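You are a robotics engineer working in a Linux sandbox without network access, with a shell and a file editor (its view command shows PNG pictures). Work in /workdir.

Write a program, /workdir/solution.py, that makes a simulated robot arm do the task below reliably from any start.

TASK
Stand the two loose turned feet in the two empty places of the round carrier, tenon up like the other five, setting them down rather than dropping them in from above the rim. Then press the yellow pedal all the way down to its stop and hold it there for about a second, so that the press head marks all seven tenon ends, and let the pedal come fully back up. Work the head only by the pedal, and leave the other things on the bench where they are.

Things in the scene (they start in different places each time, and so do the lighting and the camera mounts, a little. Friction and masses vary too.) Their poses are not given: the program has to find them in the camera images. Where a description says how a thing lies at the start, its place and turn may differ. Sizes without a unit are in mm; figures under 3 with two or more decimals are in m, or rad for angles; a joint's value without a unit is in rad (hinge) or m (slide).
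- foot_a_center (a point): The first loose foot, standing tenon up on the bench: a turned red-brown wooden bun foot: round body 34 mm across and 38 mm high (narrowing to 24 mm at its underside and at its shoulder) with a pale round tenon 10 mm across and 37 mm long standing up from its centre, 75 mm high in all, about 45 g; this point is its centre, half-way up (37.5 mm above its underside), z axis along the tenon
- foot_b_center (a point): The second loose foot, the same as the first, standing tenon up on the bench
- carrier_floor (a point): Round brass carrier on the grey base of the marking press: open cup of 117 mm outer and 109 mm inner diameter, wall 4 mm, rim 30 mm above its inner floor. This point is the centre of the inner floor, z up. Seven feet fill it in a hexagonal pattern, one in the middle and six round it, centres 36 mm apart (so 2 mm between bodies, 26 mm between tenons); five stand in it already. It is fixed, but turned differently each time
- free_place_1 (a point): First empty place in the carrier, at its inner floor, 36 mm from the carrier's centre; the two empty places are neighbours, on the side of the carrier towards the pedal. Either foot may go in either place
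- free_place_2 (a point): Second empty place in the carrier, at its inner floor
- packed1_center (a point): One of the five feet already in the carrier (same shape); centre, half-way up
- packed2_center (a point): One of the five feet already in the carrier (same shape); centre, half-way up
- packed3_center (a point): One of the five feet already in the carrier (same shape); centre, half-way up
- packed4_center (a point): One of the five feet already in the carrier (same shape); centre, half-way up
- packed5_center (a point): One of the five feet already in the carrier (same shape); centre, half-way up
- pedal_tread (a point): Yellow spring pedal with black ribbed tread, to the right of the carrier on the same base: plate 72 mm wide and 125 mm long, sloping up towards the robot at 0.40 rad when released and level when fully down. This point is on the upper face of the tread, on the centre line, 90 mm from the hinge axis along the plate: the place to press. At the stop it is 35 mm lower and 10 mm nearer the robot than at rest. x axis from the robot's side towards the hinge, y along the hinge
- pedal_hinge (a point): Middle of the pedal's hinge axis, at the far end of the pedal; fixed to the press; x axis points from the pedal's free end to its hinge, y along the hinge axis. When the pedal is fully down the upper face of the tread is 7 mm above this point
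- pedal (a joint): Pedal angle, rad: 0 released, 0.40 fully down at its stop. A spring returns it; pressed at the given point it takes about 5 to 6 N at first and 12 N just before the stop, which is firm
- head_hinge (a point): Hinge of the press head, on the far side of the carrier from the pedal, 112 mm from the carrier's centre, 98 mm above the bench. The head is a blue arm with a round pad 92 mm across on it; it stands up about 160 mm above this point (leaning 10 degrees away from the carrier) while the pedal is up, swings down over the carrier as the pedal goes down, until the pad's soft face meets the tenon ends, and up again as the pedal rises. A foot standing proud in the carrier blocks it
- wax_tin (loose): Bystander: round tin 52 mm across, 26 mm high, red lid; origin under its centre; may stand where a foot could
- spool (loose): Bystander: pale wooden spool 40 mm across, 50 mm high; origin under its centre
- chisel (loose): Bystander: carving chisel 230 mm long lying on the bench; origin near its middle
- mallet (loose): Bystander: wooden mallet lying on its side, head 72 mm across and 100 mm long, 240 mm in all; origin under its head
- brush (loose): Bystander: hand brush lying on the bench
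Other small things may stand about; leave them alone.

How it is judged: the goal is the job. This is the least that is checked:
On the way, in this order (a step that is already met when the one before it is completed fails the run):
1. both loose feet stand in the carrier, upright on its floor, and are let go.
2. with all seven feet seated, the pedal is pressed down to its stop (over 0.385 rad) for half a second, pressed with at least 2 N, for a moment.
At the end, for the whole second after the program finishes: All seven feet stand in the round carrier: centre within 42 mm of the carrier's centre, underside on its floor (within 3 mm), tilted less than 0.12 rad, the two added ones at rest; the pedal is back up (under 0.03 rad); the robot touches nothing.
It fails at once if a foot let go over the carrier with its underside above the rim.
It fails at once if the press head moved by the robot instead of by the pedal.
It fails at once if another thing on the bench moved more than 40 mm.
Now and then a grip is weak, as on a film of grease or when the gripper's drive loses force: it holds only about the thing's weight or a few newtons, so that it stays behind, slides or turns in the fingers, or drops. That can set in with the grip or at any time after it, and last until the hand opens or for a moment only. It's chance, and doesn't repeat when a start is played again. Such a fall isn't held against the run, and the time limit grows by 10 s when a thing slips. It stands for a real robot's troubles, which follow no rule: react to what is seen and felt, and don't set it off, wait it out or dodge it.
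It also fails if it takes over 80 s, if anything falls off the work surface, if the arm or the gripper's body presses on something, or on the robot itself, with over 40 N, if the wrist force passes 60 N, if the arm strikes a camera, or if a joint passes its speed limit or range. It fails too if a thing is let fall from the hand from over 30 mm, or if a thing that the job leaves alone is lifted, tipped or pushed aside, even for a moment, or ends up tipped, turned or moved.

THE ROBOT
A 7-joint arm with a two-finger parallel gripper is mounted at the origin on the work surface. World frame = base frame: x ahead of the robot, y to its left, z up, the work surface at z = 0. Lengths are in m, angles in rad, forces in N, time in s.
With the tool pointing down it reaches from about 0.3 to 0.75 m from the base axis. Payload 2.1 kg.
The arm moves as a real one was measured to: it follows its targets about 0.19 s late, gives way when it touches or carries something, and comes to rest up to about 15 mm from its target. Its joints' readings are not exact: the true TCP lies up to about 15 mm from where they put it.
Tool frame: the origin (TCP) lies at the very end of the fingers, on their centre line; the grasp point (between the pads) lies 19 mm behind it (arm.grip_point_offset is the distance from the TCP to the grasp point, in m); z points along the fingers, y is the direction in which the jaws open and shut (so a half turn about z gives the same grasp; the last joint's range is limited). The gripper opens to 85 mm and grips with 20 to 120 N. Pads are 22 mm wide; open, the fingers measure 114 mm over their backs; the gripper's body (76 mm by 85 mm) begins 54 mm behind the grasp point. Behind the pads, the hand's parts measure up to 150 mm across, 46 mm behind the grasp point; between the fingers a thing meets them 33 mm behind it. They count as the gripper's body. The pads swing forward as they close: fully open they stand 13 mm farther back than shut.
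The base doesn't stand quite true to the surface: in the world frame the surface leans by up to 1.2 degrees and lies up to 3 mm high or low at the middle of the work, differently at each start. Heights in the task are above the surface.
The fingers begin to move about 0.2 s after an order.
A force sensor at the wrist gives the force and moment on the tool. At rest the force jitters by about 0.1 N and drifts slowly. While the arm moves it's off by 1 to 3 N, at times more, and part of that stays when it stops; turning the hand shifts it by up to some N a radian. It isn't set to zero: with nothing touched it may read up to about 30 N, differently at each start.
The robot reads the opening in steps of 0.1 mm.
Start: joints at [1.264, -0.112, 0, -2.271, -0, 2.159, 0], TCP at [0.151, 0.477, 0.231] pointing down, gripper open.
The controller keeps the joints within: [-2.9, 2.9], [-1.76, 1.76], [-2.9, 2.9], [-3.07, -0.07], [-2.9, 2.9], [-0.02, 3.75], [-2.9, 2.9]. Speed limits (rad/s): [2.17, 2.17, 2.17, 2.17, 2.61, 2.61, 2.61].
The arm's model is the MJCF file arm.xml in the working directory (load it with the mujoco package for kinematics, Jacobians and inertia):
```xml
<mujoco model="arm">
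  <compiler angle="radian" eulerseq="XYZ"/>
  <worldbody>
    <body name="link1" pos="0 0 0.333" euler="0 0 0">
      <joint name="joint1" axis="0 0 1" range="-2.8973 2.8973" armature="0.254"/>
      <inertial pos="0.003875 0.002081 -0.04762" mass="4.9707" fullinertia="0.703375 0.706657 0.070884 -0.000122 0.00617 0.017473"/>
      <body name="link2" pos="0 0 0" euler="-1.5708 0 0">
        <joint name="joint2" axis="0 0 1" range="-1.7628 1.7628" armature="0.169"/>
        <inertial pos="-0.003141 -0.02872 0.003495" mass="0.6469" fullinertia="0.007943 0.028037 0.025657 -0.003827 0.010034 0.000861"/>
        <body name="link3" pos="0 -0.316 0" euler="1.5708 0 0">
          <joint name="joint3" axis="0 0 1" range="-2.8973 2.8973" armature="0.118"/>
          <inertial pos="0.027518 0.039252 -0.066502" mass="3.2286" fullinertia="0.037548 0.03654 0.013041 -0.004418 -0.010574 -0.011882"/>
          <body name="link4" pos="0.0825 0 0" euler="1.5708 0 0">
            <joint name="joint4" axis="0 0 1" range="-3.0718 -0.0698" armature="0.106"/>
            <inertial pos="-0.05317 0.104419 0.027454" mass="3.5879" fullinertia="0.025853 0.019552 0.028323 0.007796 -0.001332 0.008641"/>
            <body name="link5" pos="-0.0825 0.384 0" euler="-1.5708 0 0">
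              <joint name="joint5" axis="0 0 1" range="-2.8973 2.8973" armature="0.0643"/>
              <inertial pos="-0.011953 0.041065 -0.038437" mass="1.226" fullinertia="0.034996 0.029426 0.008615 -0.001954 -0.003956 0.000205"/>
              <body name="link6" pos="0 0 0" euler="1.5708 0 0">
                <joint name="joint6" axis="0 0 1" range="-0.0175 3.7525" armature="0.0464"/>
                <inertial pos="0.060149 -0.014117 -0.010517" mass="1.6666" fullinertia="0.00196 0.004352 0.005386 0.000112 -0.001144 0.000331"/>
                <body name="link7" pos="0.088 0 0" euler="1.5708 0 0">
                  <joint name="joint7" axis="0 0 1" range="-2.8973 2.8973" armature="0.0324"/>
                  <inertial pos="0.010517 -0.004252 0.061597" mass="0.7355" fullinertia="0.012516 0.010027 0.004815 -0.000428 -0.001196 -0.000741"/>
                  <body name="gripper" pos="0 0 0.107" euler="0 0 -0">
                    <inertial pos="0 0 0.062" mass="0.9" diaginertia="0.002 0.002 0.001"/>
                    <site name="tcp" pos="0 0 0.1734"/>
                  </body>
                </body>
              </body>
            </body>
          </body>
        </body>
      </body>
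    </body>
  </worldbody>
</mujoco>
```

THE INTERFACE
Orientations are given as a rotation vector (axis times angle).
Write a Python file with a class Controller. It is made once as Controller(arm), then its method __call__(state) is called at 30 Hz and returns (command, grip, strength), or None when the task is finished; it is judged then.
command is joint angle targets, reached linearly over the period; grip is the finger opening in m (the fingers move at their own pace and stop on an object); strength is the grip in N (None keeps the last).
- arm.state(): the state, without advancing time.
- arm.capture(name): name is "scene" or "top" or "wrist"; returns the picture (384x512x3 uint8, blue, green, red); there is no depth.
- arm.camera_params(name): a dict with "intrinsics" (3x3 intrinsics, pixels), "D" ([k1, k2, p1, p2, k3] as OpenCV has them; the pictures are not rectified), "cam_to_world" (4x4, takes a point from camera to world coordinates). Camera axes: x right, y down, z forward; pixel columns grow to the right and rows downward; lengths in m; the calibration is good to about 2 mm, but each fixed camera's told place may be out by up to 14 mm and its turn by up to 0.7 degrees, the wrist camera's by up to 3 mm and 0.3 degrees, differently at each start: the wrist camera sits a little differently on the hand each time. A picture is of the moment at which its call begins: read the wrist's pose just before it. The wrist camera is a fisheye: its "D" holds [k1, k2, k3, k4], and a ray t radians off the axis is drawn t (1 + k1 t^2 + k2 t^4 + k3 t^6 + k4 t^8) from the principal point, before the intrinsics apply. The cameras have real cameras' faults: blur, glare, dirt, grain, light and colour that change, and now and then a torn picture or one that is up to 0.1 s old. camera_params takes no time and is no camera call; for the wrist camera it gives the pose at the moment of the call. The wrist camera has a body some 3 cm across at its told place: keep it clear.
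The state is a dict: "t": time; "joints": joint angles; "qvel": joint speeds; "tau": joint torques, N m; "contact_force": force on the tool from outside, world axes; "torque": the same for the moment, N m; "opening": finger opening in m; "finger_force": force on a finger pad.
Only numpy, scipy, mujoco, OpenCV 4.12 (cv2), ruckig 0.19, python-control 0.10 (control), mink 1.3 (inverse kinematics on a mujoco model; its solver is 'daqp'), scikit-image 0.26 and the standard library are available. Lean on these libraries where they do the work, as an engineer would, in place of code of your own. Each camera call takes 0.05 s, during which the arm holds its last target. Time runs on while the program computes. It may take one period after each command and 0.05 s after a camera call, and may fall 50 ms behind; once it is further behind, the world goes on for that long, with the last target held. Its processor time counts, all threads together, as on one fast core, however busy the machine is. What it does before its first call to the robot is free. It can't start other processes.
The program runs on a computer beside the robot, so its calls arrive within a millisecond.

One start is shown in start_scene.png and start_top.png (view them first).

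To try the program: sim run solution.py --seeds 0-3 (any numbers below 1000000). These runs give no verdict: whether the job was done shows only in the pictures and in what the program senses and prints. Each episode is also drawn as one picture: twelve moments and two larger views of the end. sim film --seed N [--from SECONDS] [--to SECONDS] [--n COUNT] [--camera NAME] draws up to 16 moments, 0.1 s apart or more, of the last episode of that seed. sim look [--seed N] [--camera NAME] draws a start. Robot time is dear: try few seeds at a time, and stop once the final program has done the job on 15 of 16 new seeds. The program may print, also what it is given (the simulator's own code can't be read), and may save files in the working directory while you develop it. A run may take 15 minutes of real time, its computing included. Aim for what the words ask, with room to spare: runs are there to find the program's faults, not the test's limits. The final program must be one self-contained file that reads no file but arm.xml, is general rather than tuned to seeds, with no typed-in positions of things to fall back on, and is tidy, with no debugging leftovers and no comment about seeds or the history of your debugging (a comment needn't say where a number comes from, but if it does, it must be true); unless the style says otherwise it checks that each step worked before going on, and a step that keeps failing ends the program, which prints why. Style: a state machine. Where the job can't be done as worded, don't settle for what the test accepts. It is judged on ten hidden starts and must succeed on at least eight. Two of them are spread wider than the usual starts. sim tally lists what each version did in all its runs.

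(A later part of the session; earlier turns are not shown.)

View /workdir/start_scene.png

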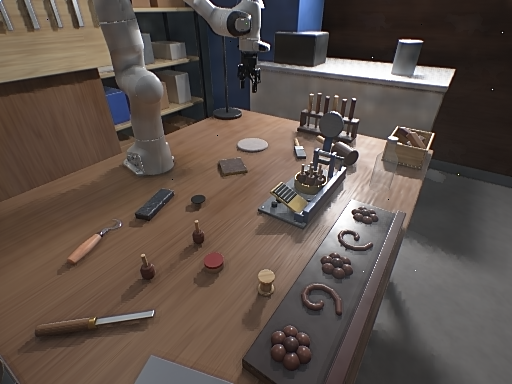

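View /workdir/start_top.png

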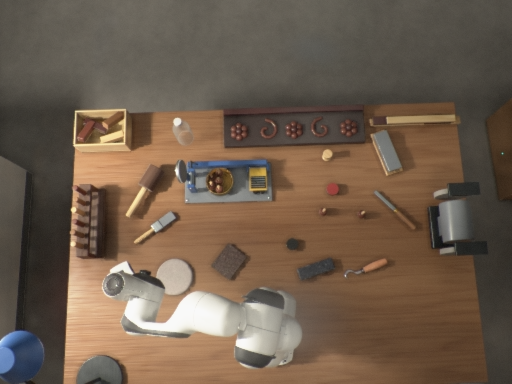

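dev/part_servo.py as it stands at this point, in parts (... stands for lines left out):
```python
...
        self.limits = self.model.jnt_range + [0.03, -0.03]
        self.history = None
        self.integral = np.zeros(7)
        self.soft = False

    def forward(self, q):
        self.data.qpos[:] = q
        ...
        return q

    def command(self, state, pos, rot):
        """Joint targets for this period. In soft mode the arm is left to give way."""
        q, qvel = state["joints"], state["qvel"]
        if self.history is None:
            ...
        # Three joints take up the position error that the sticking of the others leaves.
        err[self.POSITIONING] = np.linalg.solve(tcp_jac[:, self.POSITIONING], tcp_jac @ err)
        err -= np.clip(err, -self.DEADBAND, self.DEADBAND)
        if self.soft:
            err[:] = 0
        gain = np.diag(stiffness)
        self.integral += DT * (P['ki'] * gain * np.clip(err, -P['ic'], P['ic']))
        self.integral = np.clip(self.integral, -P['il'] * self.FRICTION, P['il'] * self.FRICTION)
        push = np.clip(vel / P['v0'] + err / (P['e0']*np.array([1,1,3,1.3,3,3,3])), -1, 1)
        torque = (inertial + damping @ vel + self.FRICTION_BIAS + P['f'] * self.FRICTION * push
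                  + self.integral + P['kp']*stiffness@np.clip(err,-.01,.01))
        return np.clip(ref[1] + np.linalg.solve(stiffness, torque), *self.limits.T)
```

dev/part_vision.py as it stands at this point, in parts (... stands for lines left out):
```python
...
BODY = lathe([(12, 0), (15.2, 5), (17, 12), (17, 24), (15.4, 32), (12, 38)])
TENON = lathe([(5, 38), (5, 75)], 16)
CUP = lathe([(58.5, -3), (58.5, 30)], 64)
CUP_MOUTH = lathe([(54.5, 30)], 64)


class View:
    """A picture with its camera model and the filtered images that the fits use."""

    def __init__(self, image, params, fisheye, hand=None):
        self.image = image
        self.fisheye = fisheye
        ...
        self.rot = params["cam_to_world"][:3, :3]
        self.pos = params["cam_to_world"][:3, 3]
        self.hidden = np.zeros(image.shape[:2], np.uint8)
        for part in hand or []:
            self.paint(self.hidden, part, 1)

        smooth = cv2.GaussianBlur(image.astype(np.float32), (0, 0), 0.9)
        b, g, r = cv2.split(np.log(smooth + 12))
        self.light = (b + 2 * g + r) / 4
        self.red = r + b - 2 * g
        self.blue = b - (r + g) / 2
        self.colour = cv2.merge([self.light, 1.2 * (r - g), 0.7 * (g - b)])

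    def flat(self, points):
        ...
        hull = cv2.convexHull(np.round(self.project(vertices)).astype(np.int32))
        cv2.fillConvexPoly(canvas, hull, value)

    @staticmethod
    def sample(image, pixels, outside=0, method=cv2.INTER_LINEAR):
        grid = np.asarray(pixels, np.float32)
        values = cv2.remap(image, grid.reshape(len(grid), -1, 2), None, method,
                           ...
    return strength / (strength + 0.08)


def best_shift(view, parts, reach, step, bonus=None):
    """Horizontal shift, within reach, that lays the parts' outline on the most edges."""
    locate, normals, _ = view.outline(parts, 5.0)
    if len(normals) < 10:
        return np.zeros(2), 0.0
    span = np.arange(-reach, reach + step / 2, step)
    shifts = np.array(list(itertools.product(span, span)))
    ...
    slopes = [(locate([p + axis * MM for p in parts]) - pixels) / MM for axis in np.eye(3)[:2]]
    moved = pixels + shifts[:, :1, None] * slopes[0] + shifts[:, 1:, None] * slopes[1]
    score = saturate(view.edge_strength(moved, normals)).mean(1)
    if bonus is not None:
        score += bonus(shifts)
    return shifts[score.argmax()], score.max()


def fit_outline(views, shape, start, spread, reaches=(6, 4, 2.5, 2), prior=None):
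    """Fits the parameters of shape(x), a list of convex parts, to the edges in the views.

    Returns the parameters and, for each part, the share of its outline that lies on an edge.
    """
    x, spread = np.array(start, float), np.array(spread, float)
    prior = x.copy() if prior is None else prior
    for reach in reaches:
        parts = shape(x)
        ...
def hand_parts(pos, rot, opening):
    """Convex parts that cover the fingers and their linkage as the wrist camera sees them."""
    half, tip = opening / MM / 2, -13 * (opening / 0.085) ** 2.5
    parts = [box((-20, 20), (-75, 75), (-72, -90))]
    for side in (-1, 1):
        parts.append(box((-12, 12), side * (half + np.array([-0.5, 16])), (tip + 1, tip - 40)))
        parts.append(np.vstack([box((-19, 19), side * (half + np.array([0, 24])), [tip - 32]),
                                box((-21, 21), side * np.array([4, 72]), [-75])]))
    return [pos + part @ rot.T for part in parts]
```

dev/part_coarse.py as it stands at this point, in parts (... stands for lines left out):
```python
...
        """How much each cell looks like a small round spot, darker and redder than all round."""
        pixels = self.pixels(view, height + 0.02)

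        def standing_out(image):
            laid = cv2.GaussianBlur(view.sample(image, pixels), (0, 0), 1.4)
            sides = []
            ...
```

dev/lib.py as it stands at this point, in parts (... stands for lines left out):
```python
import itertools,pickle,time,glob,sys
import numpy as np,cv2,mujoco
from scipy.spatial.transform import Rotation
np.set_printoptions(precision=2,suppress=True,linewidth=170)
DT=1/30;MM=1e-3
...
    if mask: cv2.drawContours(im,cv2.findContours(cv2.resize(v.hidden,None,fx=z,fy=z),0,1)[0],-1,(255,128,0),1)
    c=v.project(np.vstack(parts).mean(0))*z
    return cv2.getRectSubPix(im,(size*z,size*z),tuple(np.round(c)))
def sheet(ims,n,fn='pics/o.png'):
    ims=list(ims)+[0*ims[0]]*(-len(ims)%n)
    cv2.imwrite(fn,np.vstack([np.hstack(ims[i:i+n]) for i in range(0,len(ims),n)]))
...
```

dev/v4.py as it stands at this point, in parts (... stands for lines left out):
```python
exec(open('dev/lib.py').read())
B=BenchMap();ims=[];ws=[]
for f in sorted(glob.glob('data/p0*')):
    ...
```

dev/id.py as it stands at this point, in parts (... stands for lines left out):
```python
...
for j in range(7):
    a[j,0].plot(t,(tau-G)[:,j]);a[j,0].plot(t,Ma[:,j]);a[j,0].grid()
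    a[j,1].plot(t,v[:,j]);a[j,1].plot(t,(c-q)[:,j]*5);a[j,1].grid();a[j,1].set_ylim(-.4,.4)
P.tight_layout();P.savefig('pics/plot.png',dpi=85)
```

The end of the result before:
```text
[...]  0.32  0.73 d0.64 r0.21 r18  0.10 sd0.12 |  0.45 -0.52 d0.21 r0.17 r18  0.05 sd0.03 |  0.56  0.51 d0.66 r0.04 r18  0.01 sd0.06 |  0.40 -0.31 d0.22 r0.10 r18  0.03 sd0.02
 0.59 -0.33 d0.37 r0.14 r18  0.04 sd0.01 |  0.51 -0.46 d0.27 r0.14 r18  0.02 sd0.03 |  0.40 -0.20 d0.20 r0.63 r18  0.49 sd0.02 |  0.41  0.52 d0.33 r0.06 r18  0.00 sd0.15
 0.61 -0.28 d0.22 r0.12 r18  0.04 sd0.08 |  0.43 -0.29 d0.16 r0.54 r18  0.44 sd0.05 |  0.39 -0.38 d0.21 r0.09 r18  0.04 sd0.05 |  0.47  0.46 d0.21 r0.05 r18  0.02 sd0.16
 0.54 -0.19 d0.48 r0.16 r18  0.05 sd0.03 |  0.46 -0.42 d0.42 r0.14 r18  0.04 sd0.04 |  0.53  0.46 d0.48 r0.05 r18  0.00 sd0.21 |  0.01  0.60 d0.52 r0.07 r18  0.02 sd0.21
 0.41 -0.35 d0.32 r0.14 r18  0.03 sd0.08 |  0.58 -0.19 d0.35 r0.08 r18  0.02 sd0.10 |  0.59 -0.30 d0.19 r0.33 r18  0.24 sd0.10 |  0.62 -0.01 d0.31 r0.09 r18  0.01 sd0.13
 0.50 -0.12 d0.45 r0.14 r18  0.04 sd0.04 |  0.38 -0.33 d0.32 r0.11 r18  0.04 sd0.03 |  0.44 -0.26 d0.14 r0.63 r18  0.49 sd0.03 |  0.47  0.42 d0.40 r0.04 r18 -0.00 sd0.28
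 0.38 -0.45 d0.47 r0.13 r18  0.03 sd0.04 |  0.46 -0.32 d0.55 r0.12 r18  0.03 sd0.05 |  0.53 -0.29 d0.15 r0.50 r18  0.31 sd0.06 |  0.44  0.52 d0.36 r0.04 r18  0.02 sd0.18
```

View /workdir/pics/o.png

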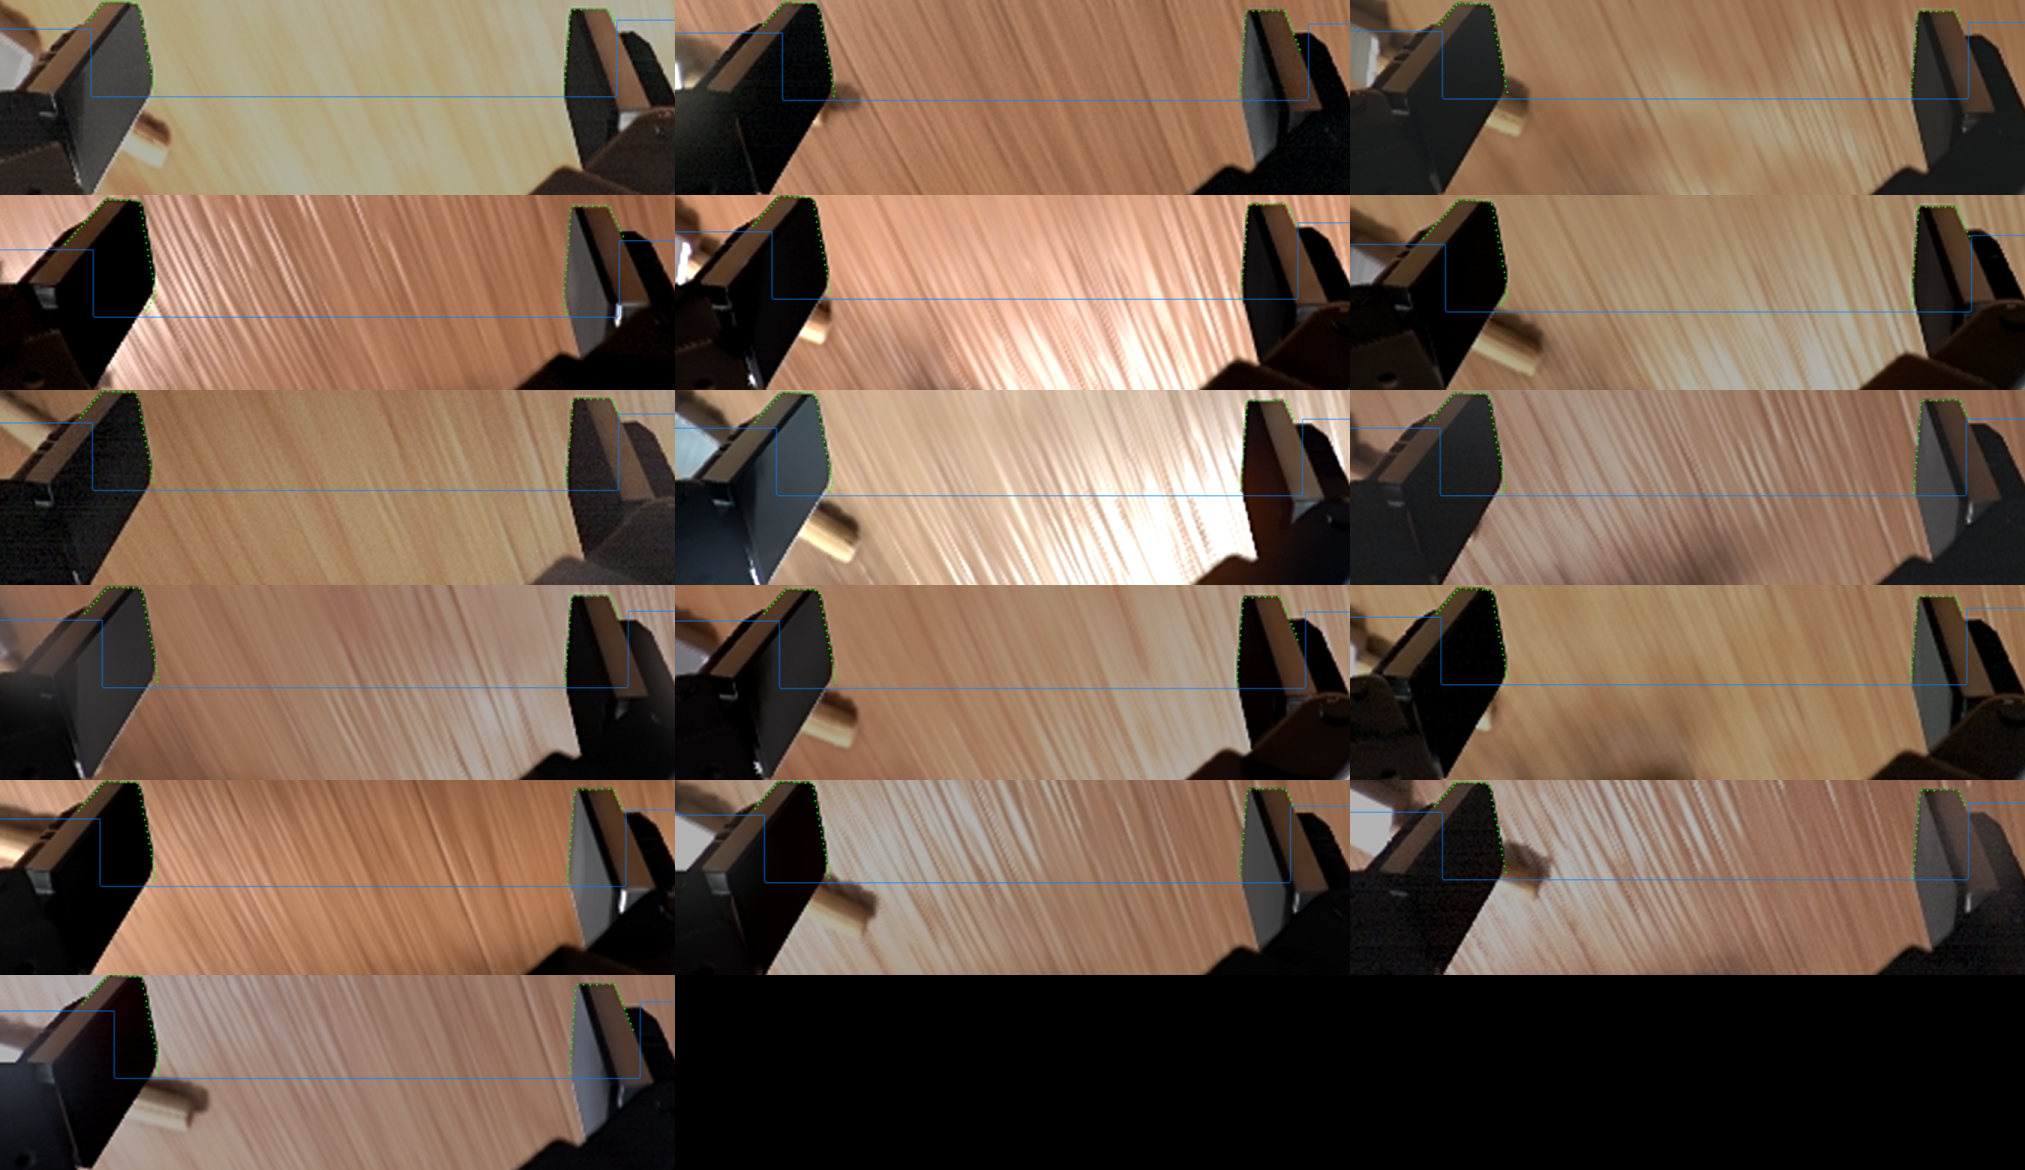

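```bash
cd /workdir; cat > dev/part_head.py <<'E'
"""Stands two loose feet in the carrier of a marking press, then works its pedal.

The fixed cameras give rough places. Everything that needs precision is measured by fitting the
outlines of known shapes to wrist pictures, and each contact is made by feel. Controller is a
state machine: each state is a generator that yields once per period and returns the next state.
"""
import itertools
from collections import Counter

import cv2
import mujoco
import numpy as np
from scipy.spatial.transform import Rotation

cv2.setNumThreads(1)

DT = 1 / 30
MM = 1e-3
UP = np.array([0.0, 0.0, 1.0])

FOOT_HEIGHT = 75 * MM
GRIP_HEIGHT = 49 * MM  # of the fingertips above the underside of a held foot
PITCH = 36 * MM
FLOOR_HEIGHT = 16 * MM  # of the carrier's floor above the bench
HINGE = np.array([59, -165, 13]) * MM  # the pedal's hinge from the carrier's floor, press axes
PEDAL_TRAVEL = 0.40

OPEN = 50 * MM
RELEASE = 19 * MM  # wide enough to let go, narrow enough to clear the other tenons
EMPTY = 6 * MM  # a hand shut further than this holds no tenon
STRENGTH = 60.0
STOP_FORCE = 21.0


E
cat > dev/part_main.py <<'E'
class Carrier:
    """The carrier's pose and its feet. Place 0 is the middle; 1 and 2 are empty at first."""

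    def __init__(self, floor):
        self.floor = np.array(floor)
        self.spin = 0.0
        self.tilt = np.zeros(2)
        self.offsets = np.zeros((7, 2))
        self.filled = [0, 3, 4, 5, 6]

    @staticmethod
    def pattern(spin):
        angle = spin + np.arange(6) * np.pi / 3
        return np.vstack([[0, 0], PITCH * np.c_[np.cos(angle), np.sin(angle)]])

    def parts(self, floor, spin, tilt, offsets, places):
        """Cup, mouth, then the bodies and the tenons of the feet in the given places."""
        rot = lean(tilt)
        feet = [foot_parts(floor + rot[:, :2] @ xy, rot)
                for xy in (self.pattern(spin) + offsets)[places]]
        return ([floor + CUP @ rot.T, floor + CUP_MOUTH @ rot.T]
                + [foot[0] for foot in feet] + [foot[1] for foot in feet])

    def shape(self, shift=0.0):
        return self.parts(self.floor + shift, self.spin, self.tilt, self.offsets, self.filled)

    def redness(self, view, xy):
        ring = lathe([(11, 33)], 12)
        return view.sample(view.red, view.project(self.floor + np.r_[xy, 0] + ring)).mean()

    def acquire(self, view):
        """Finds the rim near its rough place, and the turn that puts five feet on red."""
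        self.floor[:2] += best_shift(view, self.shape()[:2], 0.045, 0.0015)
        self.floor, _ = fit_outline([view], lambda x: self.shape(x - self.floor)[:2],
                                    self.floor, [0.005, 0.005, 0.012])
        spins = np.arange(0, 2 * np.pi, 0.05)
        red = [sum(self.redness(view, xy) for xy in self.pattern(s)[3:]) for s in spins]
        self.spin = spins[np.argmax(red)]

    def fit(self, view):
        """Fits the pose and each foot's small offset; true if the outlines bear it out."""
        def shape(x):
            offsets = self.offsets.copy()
            offsets[self.filled] = x[6:].reshape(-1, 2)
            return self.parts(x[:3], x[3], x[4:6], offsets, self.filled)

        start = np.r_[self.floor, self.spin, self.tilt, self.offsets[self.filled].ravel()]
        spread = np.r_[0.005, 0.005, 0.008, 0.1, 0.02, 0.02, np.full(len(start) - 6, 0.001)]
        pose, _ = fit_outline([view], lambda x: shape(np.r_[x, start[6:]]), start[:6], spread[:6],
                              (7, 5, 3))
        x, support = fit_outline([view], shape, np.r_[pose, start[6:]], spread, (3.5, 2.5, 2))
        if support[1] < 0.45 or np.median(support[2:]) < 0.45:
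            return False
        self.floor, self.spin, self.tilt = x[:3], x[3], x[4:6]
        self.offsets[self.filled] = x[6:].reshape(-1, 2)
        return True

    def centre_on(self, view):
        """Moves the model to where a close view shows it; true if the outlines bear it out."""
        shift, support = fit_outline([view], self.shape, np.zeros(3), [0.003, 0.003, 0.002])
        good = support[1] > 0.4 and np.linalg.norm(shift) < 0.008
        if good:
            self.floor = self.floor + shift
        return good

    def point(self, place):
        return self.floor + lean(self.tilt)[:, :2] @ (self.pattern(self.spin) + self.offsets)[place]

    def aim(self, place):
        """The point of an empty place that has the most room from its neighbours and the wall."""
        spots = self.pattern(self.spin) + self.offsets
        span = np.arange(-5, 5.1, 0.25) * MM
        tries = spots[place] + np.array(list(itertools.product(span, span)))
        gaps = np.linalg.norm(tries[:, None] - np.delete(spots, place, 0), axis=2) - 34 * MM
        gaps = np.c_[gaps, 37.5 * MM - np.linalg.norm(tries, axis=1)]
        best = tries[np.exp(-gaps / MM).sum(1).argmin()]
        return self.floor + lean(self.tilt)[:, :2] @ best

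    def find_added(self, view, place):
        """Base and axes of a foot in or on the given place, or None if there is none."""
        spots = self.pattern(self.spin)
        packed = np.mean([self.redness(view, spots[k]) for k in self.filled])
        best = (0.5, None)
        for height in (0, 0.015, 0.03):
            base = self.point(place) + height * UP
            base[:2] += best_shift(view, foot_parts(base), 0.008, 0.001)
            x, support = fit_outline([view], lambda x: foot_parts(x[:3], lean(x[3:])),
                                     np.r_[base, self.tilt], [0.004, 0.004, 0.004, 0.04, 0.04])
            red = self.redness(view, (x[:3] - self.floor)[:2])
            merit = support.mean() + 0.15 * (height == 0)
            if red > packed - 0.2 and support[1] > 0.4 and merit > best[0]:
                best = (merit, (x[:3], lean(x[3:])))
        return best[1]

    def add(self, place, base):
        local = lean(self.tilt).T @ (base - self.floor)
        self.offsets[place] = local[:2] - self.pattern(self.spin)[place]
        self.filled.append(place)


def pedal_axes(yaw, angle):
    """Axes of the pedal's plate when it is pressed down by the given angle."""
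    return turn(yaw) @ Rotation.from_rotvec([0, PEDAL_TRAVEL - angle, 0]).as_matrix()


def find_pedal(view, floor, yaw, reach):
    """The hinge and yaw of the released pedal, or None if it is not seen to be up."""
    def shape(x):
        rot = pedal_axes(x[3], 0)
        hinge = floor + turn(x[3]) @ HINGE + x[:3]
        return [hinge + PLATE @ rot.T, hinge + TREAD @ rot.T]

    def merit(angle):
        locate, normals, _ = view.outline(parts := shape(np.r_[0, 0, 0, angle]))
        if len(normals) == 0:
            return 0
        across = locate(parts)[:, None] + np.arange(-3, 4)[:, None] * normals[:, None]
        return saturate(view.edge_strength(across, normals[:, None]).max(1)).mean()

    yaw = max(yaw + np.arange(-reach, reach + 0.005, 0.01), key=merit)
    shift = best_shift(view, shape(np.r_[0, 0, 0, yaw]), 0.008, 0.001)
    x, support = fit_outline([view], shape, np.r_[shift, 0, yaw], [0.004, 0.004, 0.002, 0.05])
    if support[1] < 0.55 or abs(x[2]) > 0.01:
        return None
    return floor + turn(x[3]) @ HINGE + x[:3], x[3]


def fit_standing(views, base, height_spread):
    return fit_outline(views, foot_parts, base, [0.005, 0.005, height_spread])


def pointing_down(yaw):
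    return turn(yaw) @ np.diag([1.0, -1.0, -1.0])


def bearing(pos):
    return np.arctan2(pos[1], pos[0])


class GiveUp(Exception):
    """The job cannot go on; the message says why."""


class Controller:
    MAX_FAILURES = 4

    def __init__(self, arm):
        self.arm = arm
        self.servo = Servo()
        self.map = BenchMap()
        self.grip = 0.085
        self.mount_error = np.zeros(3)
        self.hand_lean = np.zeros(3)
        self.failures = Counter()
        self.state = self.pos = self.rot = None
        self.carrier = self.hinge = self.yaw = self.place = None
        self.hints = []
        self.foot = self.held = None
        self.machine = self.run()

    def __call__(self, state):
        self.state = state
        try:
            next(self.machine)
        except StopIteration:
            return None
        command = self.servo.command(state, self.pos, self.correction(self.pos).T @ self.rot)
        return command, self.grip, STRENGTH

    def run(self):
        self.pos, self.rot = self.tool()
        step = self.survey
        try:
            while step is not None:
                print(f"{self.state['t']:5.1f} s  {step.__name__}")
                step = yield from step()
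            print("Done: seven feet in the carrier, pedal pressed and back up.")
        except GiveUp as reason:
            print(f"Giving up: {reason}.")

    def failed(self, reason):
        print(f"         {reason}")
        self.failures[reason] += 1
        if self.failures[reason] >= self.MAX_FAILURES:
            raise GiveUp(f"{reason} ({self.MAX_FAILURES} times)")

    # Sensing

    def correction(self, pos):
        """Rotation from the hand's orientation as the joints tell it to the true one."""
        return Rotation.from_rotvec(turn(bearing(pos)) @ self.hand_lean).as_matrix()

    def tool(self, state=None):
        pos, rot = self.servo.forward((state or self.state)["joints"])
        return pos, self.correction(pos) @ rot

    def picture(self, name):
        """The median of three pictures, which drops a torn one and some of the grain."""
        first = self.arm.capture(name)
        state, params = self.arm.state(), self.arm.camera_params(name)
        stack = np.sort([first, self.arm.capture(name), self.arm.capture(name)], 0)
        return stack[1], params, state

    def fixed_view(self, name):
        image, params, _ = self.picture(name)
        return View(image, params, fisheye=False)

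    def wrist_view(self, shot=None):
        image, params, state = shot or self.picture("wrist")
        pos, rot = self.tool(state)
        fix = self.correction(pos)
        camera = params["cam_to_world"].copy()
        camera[:3, 3] = pos + fix @ (camera[:3, 3] - pos) - rot @ self.mount_error
        camera[:3, :3] = fix @ camera[:3, :3]
        view = View(image, {**params, "cam_to_world": camera}, fisheye=True)
        view.tool = (pos, rot)
        view.hide(hand_parts(pos, rot, state["opening"]))
        return view

    def calibrate_mount(self):
        """Finds how the wrist camera sits from the tips of the wide open fingers."""
        view = self.wrist_view()
        pos, rot = view.tool
        half = self.state["opening"] / MM / 2
        pads = [box((-11, 11), side * np.array([half, half + 7.5]), (-13, -50)) for side in (-1, 1)]
        backs = [box((-11, 25), side * np.array([half + 4, 80]), (-24, -60)) for side in (-1, 1)]
        backs.append(box((-11, 25), (-80, 80), (-52, -70)))

        def shape(x):
            return [pos + (x + pad) @ rot.T for pad in pads]

        view.hidden[:] = 0
        view.hide([pos + back @ rot.T for back in backs])
        start = rot.T @ np.r_[best_shift(view, shape(np.zeros(3)), 0.006, 0.0005), 0]
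        error, support = fit_outline([view], shape, start, [0.003] * 3, (4, 3, 2, 2))
        if support.min() > 0.5:
            self.mount_error = error
        return support.min() > 0.5

    def spot_feet(self, views):
        """Rough places of loose feet, the likeliest first."""
        main, *others = [self.map.foot_likeness(view, self.bench()) for view in views]
        score = main.copy()
        for other in others:
            score += np.sqrt(main * cv2.dilate(other, np.ones((13, 13))))
        score[np.linalg.norm(self.map.xy - self.carrier.floor[:2], axis=2) < 0.07] = 0
        return self.map.peaks(score, 6)

    def bench(self):
        return self.carrier.floor[2] - FLOOR_HEIGHT

    def look_in_hand(self, view):
        """Measures where the held foot's underside is in the tool frame; false if not seen."""
        pos, rot = view.tool

        def shape(x):
            return foot_parts(pos + rot @ x, rot @ pointing_down(0))[:1]

        fits = [fit_outline([view], shape, self.held + slide * UP, [0.002, 0.001, 0.002])
                for slide in (0, 0.008, 0.016, -0.008)]
        merits = [support[0] for _, support in fits] + np.array([0.12, 0, 0, 0])
        held, support = fits[merits.argmax()]
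        if support[0] < 0.4:
            return False
        self.held = held
        view.hide(foot_parts(pos + rot @ held, rot @ pointing_down(0)))
        return True

    def hand_is_empty(self):
        return self.state["opening"] < EMPTY

    # Moving

    def wait(self, seconds):
        for _ in range(round(seconds / DT)):
            yield

    def settle(self, tolerance=0.003, limit=0.9):
        yield from self.wait(0.17)
        for _ in range(round(limit / DT)):
            if (np.abs(self.state["qvel"]).max() < 0.008
                    and np.linalg.norm(self.tool()[0] - self.pos) < tolerance):
                return
            yield

    def move(self, pos, rot=None, via=(), speed=0.5, accel=1.3, abort=None):
        """Moves smoothly along a Bezier curve; returns false if abort() brought it to a stop."""
        points = np.array([self.pos, *via, pos])
        curve = BPoly(points[:, None], [0, 1])
        start = self.rot
        swing = Rotation.from_matrix((start if rot is None else rot) @ start.T).as_rotvec()
        length = np.linalg.norm(np.diff(curve(np.linspace(0, 1, 20)), axis=0), axis=1).sum()
        duration = max(1.9 * length / speed, np.sqrt(5.8 * length / accel),
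                       1.9 * np.linalg.norm(swing) / 1.4, 0.2)
        phase, rate, stopping = 0.0, 1.0, False
        while phase < 1 and rate > 0:
            stopping = stopping or (abort is not None and abort())
            rate -= stopping * DT / 0.35
            phase = min(phase + max(rate, 0) * DT / duration, 1)
            share = phase**3 * (10 - 15 * phase + 6 * phase**2)
            self.pos = curve(share)
            self.rot = Rotation.from_rotvec(share * swing).as_matrix() @ start
            yield
        return not stopping

    def travel(self, pos, rot):
        """Moves over everything on the bench, rising first and coming down last."""
        clear = self.carrier.floor[2] + 0.125
        if self.pos[2] < clear - 0.03:
            yield from self.move(np.r_[self.pos[:2], clear - 0.01])
        yield from self.move(pos, rot)
        yield from self.settle()

    def tare(self):
        readings = []
        for _ in range(4):
            readings.append(self.state["contact_force"])
            yield
        return np.mean(readings, 0)

    def set_fingers(self, opening):
        self.grip = opening
        yield from self.wait(0.3)
        for _ in range(round(0.8 / DT)):
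            before = self.state["opening"]
            yield
            if abs(self.state["opening"] - before) < 0.2 * MM:
                return

    def lower_until_touch(self, height):
        """Lowers the tool to a contact expected at the height, yielding to sideways forces.

        Returns how far above that height the tool came to rest.
        """
        zero = yield from self.tare()
        force, speed, start = np.zeros(3), 0.0, self.pos.copy()
        while self.pos[2] > height - 0.012 and not self.hand_is_empty():
            force += 0.5 * (self.state["contact_force"] - zero - force)
            left = self.tool()[0][2] - height
            if force[2] > (9.0 if left > 0.004 else 2.5) or left < -0.006:
                break
            speed = min(speed + 0.15 * DT, np.clip(0.012 + 0.9 * left, 0.012, 0.035),
                        0.035 if force[2] < 2 else 0.01)
            sideways = 0.004 * (force[:2] - np.clip(force[:2], -1, 1)) * (force[2] > 0.7)
            self.pos = self.pos + DT * np.r_[np.clip(sideways, -0.01, 0.01), -speed]
            self.pos[:2] = np.clip(self.pos[:2], start[:2] - 0.006, start[:2] + 0.006)
            yield
        self.pos = self.tool()[0]
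        return self.pos[2] - height

    def press_point(self, x, y, z):
        return self.carrier.floor + turn(self.yaw) @ np.array([x, y, z])

    def look_at_carrier(self):
        yield from self.travel(self.press_point(0.04, -0.025, 0.125), pointing_down(self.yaw))
        return self.wrist_view()

    # States

    def survey(self):
        """Calibrates the wrist camera and finds the press and the feet from afar."""
        yield
        if not self.calibrate_mount():
            self.failed("the fingertips were not found in the wrist picture")
            yield from self.move(self.pos, turn(-0.2) @ self.rot)
            yield from self.settle()
            return self.survey
        top, scene = self.fixed_view("top"), self.fixed_view("scene")
        centre, self.yaw = self.map.find_press(top)
        self.carrier = Carrier(np.r_[centre, FLOOR_HEIGHT])
        self.hints = self.spot_feet([top, scene])
        self.grip = OPEN
        round_the_head = [self.press_point(-0.25, 0.1, 0.3), self.press_point(-0.15, -0.1, 0.26)]
        yield from self.move(self.press_point(0.04, -0.07, 0.23), pointing_down(self.yaw),
                             round_the_head, speed=0.6)
        yield from self.settle()
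        return self.measure_press

    def measure_press(self):
        """Measures carrier and pedal. Views from two heights also give the hand's lean."""
        carrier = self.carrier
        high_shot = self.picture("wrist")
        high = self.wrist_view(high_shot)
        carrier.acquire(high)
        if carrier.fit(high):
            from_high = carrier.floor.copy()
            low = yield from self.look_at_carrier()
            if carrier.fit(low):
                path = low.tool[0] - high.tool[0]
                swing = np.cross(path, from_high - carrier.floor) / (path @ path)
                self.hand_lean = turn(-bearing(self.pos)) @ np.clip(-swing, -0.05, 0.05) * [1, 1, 0]
                self.rot = self.correction(self.pos) @ self.rot
                high = self.wrist_view(high_shot)
                pedal = carrier.fit(high) and find_pedal(high, carrier.floor, self.yaw, 0.15)
                if pedal:
                    self.hinge, self.yaw = pedal
                    return self.seek_foot
        self.failed("the carrier and the pedal were not made out")
        self.hand_lean = np.zeros(3)
        self.carrier = Carrier(np.r_[self.map.find_press(self.fixed_view("top"))[0], FLOOR_HEIGHT])
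        side = 0.02 * (-1) ** sum(self.failures.values())
        yield from self.travel(self.press_point(0.04 + side, -0.08, 0.22), pointing_down(self.yaw))
        return self.measure_press

    def seek_foot(self):
        """Looks closely at the likeliest rough place for a loose foot."""
        if not self.hints:
            return self.search_bench
        hint = self.hints.pop(0)
        yaw = bearing(hint)
        self.grip = OPEN
        reach = min(np.linalg.norm(hint) + 0.055, 0.74)
        yield from self.travel(turn(yaw) @ [reach, 0, self.bench() + 0.15], pointing_down(yaw))
        first = self.wrist_view()
        score = self.map.foot_likeness(first, self.bench())
        score[np.linalg.norm(self.map.xy - hint, axis=2) > 0.055] = 0
        for xy in self.map.peaks(score, 2):
            base = np.r_[xy, self.bench()]
            base[:2] += best_shift(first, foot_parts(base), 0.012, 0.001)
            base, support = fit_standing([first], base, 0.008)
            if support[0] < 0.5 or support[1] < 0.45:
                continue
            yield from self.move(base + turn(yaw) @ [0.006, 0, 0.098])
            yield from self.settle()
            second = self.wrist_view()
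            base[:2] += best_shift(second, foot_parts(base), 0.005, 0.001)
            base, _ = fit_standing([first, second], base, 0.008)
            base, support = fit_standing([second], base, 0.0005)
            if support[0] > 0.45 and support[1] > 0.4:
                self.foot = base
                return self.grasp
        print("         no foot there")
        return self.seek_foot

    def search_bench(self):
        raise GiveUp("no foot")
        yield

    def grasp(self):
        """Grips the tenon of the measured foot, lifts it and checks that it came along."""
        yield from self.move(self.foot + GRIP_HEIGHT * UP, speed=0.12)
        yield from self.settle(0.001)
        yield from self.set_fingers(0.0)
        pos, rot = self.tool()
        self.held = rot.T @ (self.foot - pos) * [1, 0, 1]
        if EMPTY < self.state["opening"] < 0.014:
            top = self.carrier.floor[2] + FOOT_HEIGHT + 0.015 + GRIP_HEIGHT
            yield from self.move(np.r_[self.pos[:2], top], accel=0.7, abort=self.hand_is_empty)
            yield from self.settle()
            if not self.hand_is_empty() and self.look_in_hand(self.wrist_view()):
                return self.carry
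        self.failed("the foot did not come up with the hand")
        yield from self.set_fingers(OPEN)
        self.hints.insert(0, self.foot[:2])
        return self.seek_foot

    def carry(self):
        """Carries the foot round the pedal to just above an empty place, the far one first."""
        carrier = self.carrier
        free = [place for place in (1, 2) if place not in carrier.filled]
        self.place = max(free, key=lambda place: carrier.point(place) @ turn(self.yaw)[:, 0])
        rot = pointing_down(self.yaw)
        goal = carrier.aim(self.place) - rot @ self.held
        height = FOOT_HEIGHT + 0.015 + self.held[2]
        via = [self.press_point(-0.2, -0.17, height), self.press_point(-0.09, -0.11, height)]
        if ((yield from self.move(goal + (FOOT_HEIGHT + 0.012) * UP, rot, via, 0.45, 0.9,
                                  self.hand_is_empty))
                and (yield from self.move(goal + 0.048 * UP, accel=0.7, abort=self.hand_is_empty))):
            return self.insert
        self.failed("the foot was lost on the way")
        return self.search_bench

    def insert(self):
        """Lines the foot up with its place, lowers it to the floor and lets go."""
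        yield from self.settle()
        view = self.wrist_view()
        self.look_in_hand(view)
        self.carrier.centre_on(view)
        goal = self.carrier.aim(self.place) - view.tool[1] @ self.held
        yield from self.move(goal + 0.038 * UP, speed=0.06)
        yield from self.settle(0.001, 0.4)
        short = yield from self.lower_until_touch(goal[2])
        if self.hand_is_empty():
            self.failed("the foot slipped out over the carrier")
        elif short > 0.008:
            self.failed("the foot did not go down to the floor")
            yield from self.move(np.r_[self.pos[:2], goal[2] + 0.048], speed=0.1)
            return self.insert
        yield from self.set_fingers(RELEASE)
        yield from self.move(np.r_[self.pos[:2], self.carrier.floor[2] + 0.1], speed=0.15)
        return self.check_place

    def check_place(self):
        """Checks that the foot stands upright on the carrier's floor."""
        carrier = self.carrier
        self.grip = OPEN
        view = yield from self.look_at_carrier()
        if not carrier.fit(view):
            self.failed("the carrier was not made out")
            return self.check_place
        found = carrier.find_added(view, self.place)
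        if found is None:
            self.failed("the foot is not in its place")
            return self.search_bench
        base, rot = found
        if base[2] - carrier.point(self.place)[2] > 0.007 or rot[2, 2] < np.cos(0.12):
            raise GiveUp("proud")
        carrier.add(self.place, base)
        return self.press_pedal if len(carrier.filled) == 7 else self.seek_foot

    def fingertip_on_pedal(self, angle):
        """The TCP when the near edge of the shut fingertips is on the tread."""
        return (self.hinge + pedal_axes(self.yaw, angle) @ [-0.096, 0, 0.007]
                + turn(self.yaw) @ [0.011, 0, 0])

    def follow_pedal(self, height):
        """Sets the target's height, and keeps it over the tread's point as that swings."""
        up, down = self.fingertip_on_pedal(0), self.fingertip_on_pedal(PEDAL_TRAVEL)
        angle = PEDAL_TRAVEL * np.clip((up[2] - self.tool()[0][2]) / (up[2] - down[2]), 0, 1)
        self.pos = np.r_[self.fingertip_on_pedal(angle)[:2], height]

    def press_pedal(self):
        """Presses the pedal until it is firm at the height of its stop, and holds it there."""
        up, down = self.fingertip_on_pedal(0), self.fingertip_on_pedal(PEDAL_TRAVEL)
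        self.grip = 0.0
        yield from self.move(up + 0.015 * UP, via=[np.r_[up[:2], self.pos[2]]])
        yield from self.settle()
        zero = yield from self.tare()
        held, deadline = [], self.state["t"] + 7
        while len(held) * DT < 1.1 and self.state["t"] < deadline:
            force = (self.state["contact_force"] - zero)[2]
            speed = np.clip(0.005 * (STOP_FORCE - force), -0.02, 0.045)
            self.follow_pedal(max(self.pos[2] - speed * DT, down[2] - 0.06))
            held = held + [self.tool()[0][2]] if force > STOP_FORCE - 4 else []
            yield
        at_stop = len(held) * DT >= 1.1 and np.ptp(held) < 0.002 and held[-1] < down[2] + 0.006
        while self.pos[2] < up[2] + 0.012:
            self.follow_pedal(self.pos[2] + 0.05 * DT)
            yield
        if at_stop:
            return self.check_end
        self.failed("the pedal did not reach its stop")
        return self.press_pedal

    def check_end(self):
        """Draws back and checks that the pedal is up and that the seven feet still stand."""
        self.grip = OPEN
        yield from self.move(self.press_point(0.06, -0.1, 0.2), via=[self.pos + 0.08 * UP])
        yield from self.settle()
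        view = self.wrist_view()
        if self.carrier.fit(view) and find_pedal(view, self.carrier.floor, self.yaw, 0.03):
            return None
        self.failed("the pedal was not seen up beside the full carrier")
        return self.check_end
E
python - <<'E'
import re
R=lambda n:open(f'dev/part_{n}.py').read()
s=R('servo')
s=s.replace("(P['ki'] * gain * np.clip(err, -P['ic'], P['ic']))","2.5 * gain * np.clip(err, -0.002, 0.002)").replace("-P['il'] * self.FRICTION, P['il'] * self.FRICTION","-0.6 * self.FRICTION, 0.6 * self.FRICTION")
s=s.replace("vel / P['v0'] + err / (P['e0']*np.array([1,1,3,1.3,3,3,3]))","vel / 0.01 + err / self.FULL_PUSH").replace("P['f']","0.95").replace("P['kp']*stiffness@np.clip(err,-.01,.01)","0.6 * stiffness @ np.clip(err, -0.01, 0.01)")
s=s.replace("* 1e-3\n","* 1e-3\n    FULL_PUSH = np.array([1.2, 1.2, 4, 1.6, 4, 4, 4]) * 1e-3  # error that calls for all of FRICTION\n")
s=s.replace("        if self.soft:\n            err[:] = 0\n","").replace("        self.soft = False\n","").replace(" In soft mode the arm is left to give way.","")
v=R('vision')
v=v.replace("fisheye, hand=None","fisheye").replace("        for part in hand or []:\n            self.paint(self.hidden, part, 1)\n","        self.tool = None\n")
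v=v.replace("    @staticmethod\n    def sample","    def hide(self, parts):\n        for part in parts:\n            self.paint(self.hidden, part, 1)\n\n    @staticmethod\n    def sample")
v=v.replace("reach, step, bonus=None","reach, step").replace("    if bonus is not None:\n        score += bonus(shifts)\n","").replace("shifts[score.argmax()], score.max()","shifts[score.argmax()]").replace("np.zeros(2), 0.0","np.zeros(2)")
v=v.replace(", prior=None","").replace("x.copy() if prior is None else prior","x.copy()")
v=v.replace("CUP_MOUTH = lathe([(54.5, 30)], 64)\n","CUP_MOUTH = lathe([(54.5, 30)], 64)\nPLATE = box((-125, -8), (-36, 36), (-3, 4))\nTREAD = box((-117, -55), (-32, 32), [6])\n")
v=v.replace("        self.colour = cv2.merge([self.light, 1.2","        grey = smooth.mean(2)\n        shade = grey / (cv2.blur(grey, (21, 21)) + 12)\n        self.colour = cv2.merge([shade, 1.2")
v=v.replace("""    parts = [box((-20, 20), (-75, 75), (-72, -90))]""","""    parts = [box((-20, 20), (-75, 75), (-76, -90))]""").replace("box((-19, 19), side * (half + np.array([0, 24])), [tip - 32])","box((-15, 15), side * (half + np.array([0, 24])), [tip - 34])").replace("box((-21, 21), side * np.array([4, 72]), [-75])","box((-20, 20), side * np.array([4, 72]), [-80])")
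c=R('coarse')
a=c.index("        def standing_out");b=c.index("    def peaks")
c=c[:a]+'''        dark, red = (cv2.GaussianBlur(view.sample(image, pixels), (0, 0), 1.2)
                     for image in (-view.light, view.red))

        def ring(image, radius):
            angles = np.arange(12) * np.pi / 6
            shifts = np.round(radius / self.CELL * np.c_[np.cos(angles), np.sin(angles)])
            return np.sort([np.roll(image, shift, (0, 1)) for shift in shifts.astype(int)], 0)

        red_around = ring(red, 0.036)
        score = np.minimum(dark - ring(dark, 0.032)[8], 2.5 * (red - red_around[8]))
        too_wide = ring(red, 0.018)[2] - red_around[5] > np.maximum(0.5 * (red - red_around[5]), 0.13)
        usable = (cv2.erode(view.sees(pixels).astype(np.uint8), np.ones((7, 7))) > 0) & (
            cv2.dilate(too_wide.astype(np.uint8), np.ones((13, 13))) == 0)
        return np.maximum(score, 0) * (usable & (self.radius > 0.25) & (self.radius < 0.8))

'''+c[b:]
c=c.replace("0.02)\n\n        dark","0.02)\n        dark")
h=R('head').replace("from scipy.spatial","from scipy.interpolate import BPoly\nfrom scipy.spatial")
open('solution.py','w').write(h+'\n\n'.join([s,v,c,R('main')]))
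E
cat > dev/lib.py <<'E'
import pickle,time,glob,sys,os
exec(open('solution.py').read())
np.set_printoptions(precision=2,suppress=True,linewidth=170)
def draw(v,parts,size=200,z=3,mask=True,text=''):
    im=cv2.resize(v.image,None,fx=z,fy=z,interpolation=cv2.INTER_CUBIC)
    if im.mean()<90: im=cv2.convertScaleAbs(im,alpha=1.7)
    loc,n,l=v.outline(parts);px=loc(parts) if len(n) else []
    for p in px: cv2.circle(im,tuple(np.round((p+.5)*z-.5).astype(int)),1,(0,255,0),-1)
    if mask: cv2.drawContours(im,cv2.findContours(cv2.resize(v.hidden,None,fx=z,fy=z),0,1)[0],-1,(255,128,0),1)
    c=v.project(np.vstack(parts).mean(0))*z
    im=cv2.getRectSubPix(im,(size*z,size*z),tuple(np.round(c)));cv2.putText(im,text,(4,16),0,.5,(255,255,0),1);return im
def sheet(ims,n,fn='pics/o.png'):
    ims=list(ims)+[0*ims[0]]*(-len(ims)%n)
    cv2.imwrite(fn,np.vstack([np.hstack(ims[i:i+n]) for i in range(0,len(ims),n)]))
E
cat > dev/v6.py <<'E'
exec(open('dev/lib.py').read())
for f in sorted(glob.glob('data/p0*')):
    D=pickle.load(open(f,'rb'))
    class A:
        state=lambda s:D['st'];camera_params=lambda s,n:D[n+'_p'];capture=lambda s,n:D[n][0]
    C=Controller(A());C.state=D['st'];ok=C.calibrate_mount()
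    vs=[C.fixed_view(n) for n in('top','scene')];c,y=C.map.find_press(vs[0]);C.carrier=Carrier(np.r_[c,.016])
    print(ok,C.mount_error*1e3,*C.spot_feet(vs)[:4])
E
python dev/v6.py
cat > dev/run.py <<'E'
import pickle,time,sys
exec(open('solution.py').read())
np.set_printoptions(precision=2,suppress=True,linewidth=170)
_fit=fit_outline;FITS=[];CUR=[None]
def fit_outline(views,shape,start,spread,*a):
    x,q=_fit(views,shape,start,spread,*a)
    f=sys._getframe(1);n=f.f_code.co_name
    if n=='<listcomp>':n=f.f_back.f_code.co_name
    v=views[-1];FITS.append(dict(t=CUR[0].state['t'],name=n,x=x.copy(),start=np.array(start),q=q,parts=shape(x),shot=len(CUR[0].shots)-1,view=(v.image,v.pos,v.rot,v.hidden.copy())))
    return x,q
Base=Controller
class Controller(Base):
    def __init__(s,arm):
        super().__init__(arm);s.log=[];s.shots=[];s.notes=[];CUR[0]=s
    def picture(s,n):
        r=super().picture(n);s.shots.append((n,)+r);return r
    def lower_until_touch(s,h,*a,**k):
        p=s.pos.copy();r=yield from super().lower_until_touch(h,*a,**k)
        print('           touch short %.1f shift'%(r*1e3),(s.pos-p)[:2]*1e3,'held',s.held*1e3,'open %.1f'%(s.state['opening']*1e3));return r
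    def save(s):
        fn='data/r_%d.pk'%(time.time()*1000);print(fn,'lean',np.degrees(s.hand_lean),'mount',s.mount_error*1e3)
        pickle.dump(dict(log=s.log,shots=s.shots,fits=FITS,hinge=s.hinge,yaw=s.yaw,floor=s.carrier.floor,lean=s.hand_lean,mount=s.mount_error),open(fn,'wb'))
    def __call__(s,st):
        try:r=super().__call__(st)
        except Exception: s.save();raise
        if r is None or (st['t']>78 and not s.notes):s.notes.append(1);s.save()
        if r is not None:s.log.append((st,s.pos.copy(),r[0],s.tool()[0],s.grip))
        return r
E
cat > dev/show.py <<'E'
exec(open('dev/lib.py').read())
import matplotlib;matplotlib.use('Agg');import matplotlib.pyplot as P
a=sys.argv[1] if len(sys.argv)>1 else '-1'
fn=sorted(glob.glob('data/r_*'))[int(a)] if a[0]=='-' else glob.glob('data/r_*%s*'%a)[0]
t0,t1=map(float,sys.argv[2:4]) if len(sys.argv)>2 else (0,999)
D=pickle.load(open(fn,'rb'));ims=[];wp=[s for s in D['shots'] if s[0]=='wrist'][0][2]
F=[f for f in D['fits'] if t0<=f['t']<=t1]
for i,f in enumerate(F):
    print('%.1f'%f['t'],f['name'],f['x'][:3]*1e3,f['x'][3:6],(f['x']-f['start'])[:3]*1e3,f['q'])
    same=[g for g in F if g['shot']==f['shot'] and g['name']==f['name']]
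    pick=max(same,key=lambda g:g['q'].mean()) if f['name'] not in('fit','fit_standing') else same[-1]
    if pick is not f:continue
    v=View(f['view'][0],wp,True);v.pos,v.rot,v.hidden=f['view'][1:]
    ims.append(draw(v,f['parts'],190,2,text='%.1f %s'%(f['t'],f['name'])))
if ims:sheet(ims,6)
L=[l for l in D['log'] if t0<=l[0]['t']<=t1];t=np.array([l[0]['t'] for l in L]);tg=np.array([l[1] for l in L]);p=np.array([l[3] for l in L])
f,a=P.subplots(4,1,figsize=(18,12));a[0].plot(t[4:],(p[4:]-tg[:-4])*1e3);a[0].set_ylim(-6,6);a[1].plot(t,p[:,2]*1e3);a[1].plot(t,tg[:,2]*1e3);a[1].plot(t,[l[0]['opening']*1e3 for l in L]);a[1].set_ylim(0,180)
Fc=np.array([l[0]['contact_force'] for l in L]);a[2].plot(t,Fc-np.median(Fc,0));a[3].plot(t,[l[0]['finger_force'] for l in L])
for x in a:x.grid()
P.tight_layout();P.savefig('pics/plot.png',dpi=90)
E
```

```text
True [ 2.99 -2.36 -1.85] [ 0.4 -0.2] [ 0.48 -0.31] [0.58 0.02] [0.62 0.31]
True [ 2.71  0.59 -1.32] [ 0.38 -0.16] [ 0.5  -0.44] [0.74 0.11] [0.56 0.39]
True [ 3.63 -1.85 -0.38] [ 0.59 -0.2 ] [ 0.57 -0.35] [0.64 0.26] [ 0.34 -0.7 ]
True [-1.07 -2.1   0.14] [ 0.54 -0.22] [ 0.36 -0.38] [0.64 0.04] [0.67 0.35]
True [ 1.09 -1.45 -2.24] [ 0.5  -0.12] [ 0.44 -0.36] [0.66 0.44] [0.66 0.34]
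True [ 0.69 -1.38  1.14] [ 0.46 -0.52] [ 0.48 -0.29] [0.4 0.5] [0.61 0.46]
True [ 1.5  -2.32 -2.95] [ 0.32 -0.71] [ 0.46 -0.42] [ 0.58 -0.3 ] [0.15 0.48]
True [ 1.56 -0.61 -1.38] [ 0.44 -0.32] [ 0.36 -0.34] [0.53 0.22] [0.18 0.5 ]
True [ 1.42 -2.6  -1.49] [ 0.36 -0.32] [ 0.48 -0.45] [0.45 0.51] [0.51 0.46]
True [ 2.1  -0.43 -1.29] [0.62 0.47] [ 0.4  -0.32] [ 0.44 -0.54] [0.49 0.42]
True [3.17 0.42 0.44] [ 0.59 -0.33] [ 0.51 -0.46] [0.41 0.52] [0.67 0.22]
True [ 3.73 -2.25  0.12] [ 0.61 -0.29] [ 0.39 -0.38] [0.41 0.5 ] [0.47 0.46]
True [ 0.35 -1.16 -2.72] [ 0.54 -0.19] [ 0.46 -0.42] [0.51 0.47] [0.57 0.39]
True [ 1.42 -2.9  -2.13] [ 0.41 -0.35] [ 0.58 -0.19] [0.55 0.55] [0.59 0.35]
True [ 2.74 -2.05 -1.37] [ 0.5  -0.11] [ 0.38 -0.33] [0.46 0.36] [0.6  0.06]
True [ 0.95  1.28 -2.79] [ 0.38 -0.45] [ 0.47 -0.31] [ 0.63 -0.08] [0.44 0.53]
```

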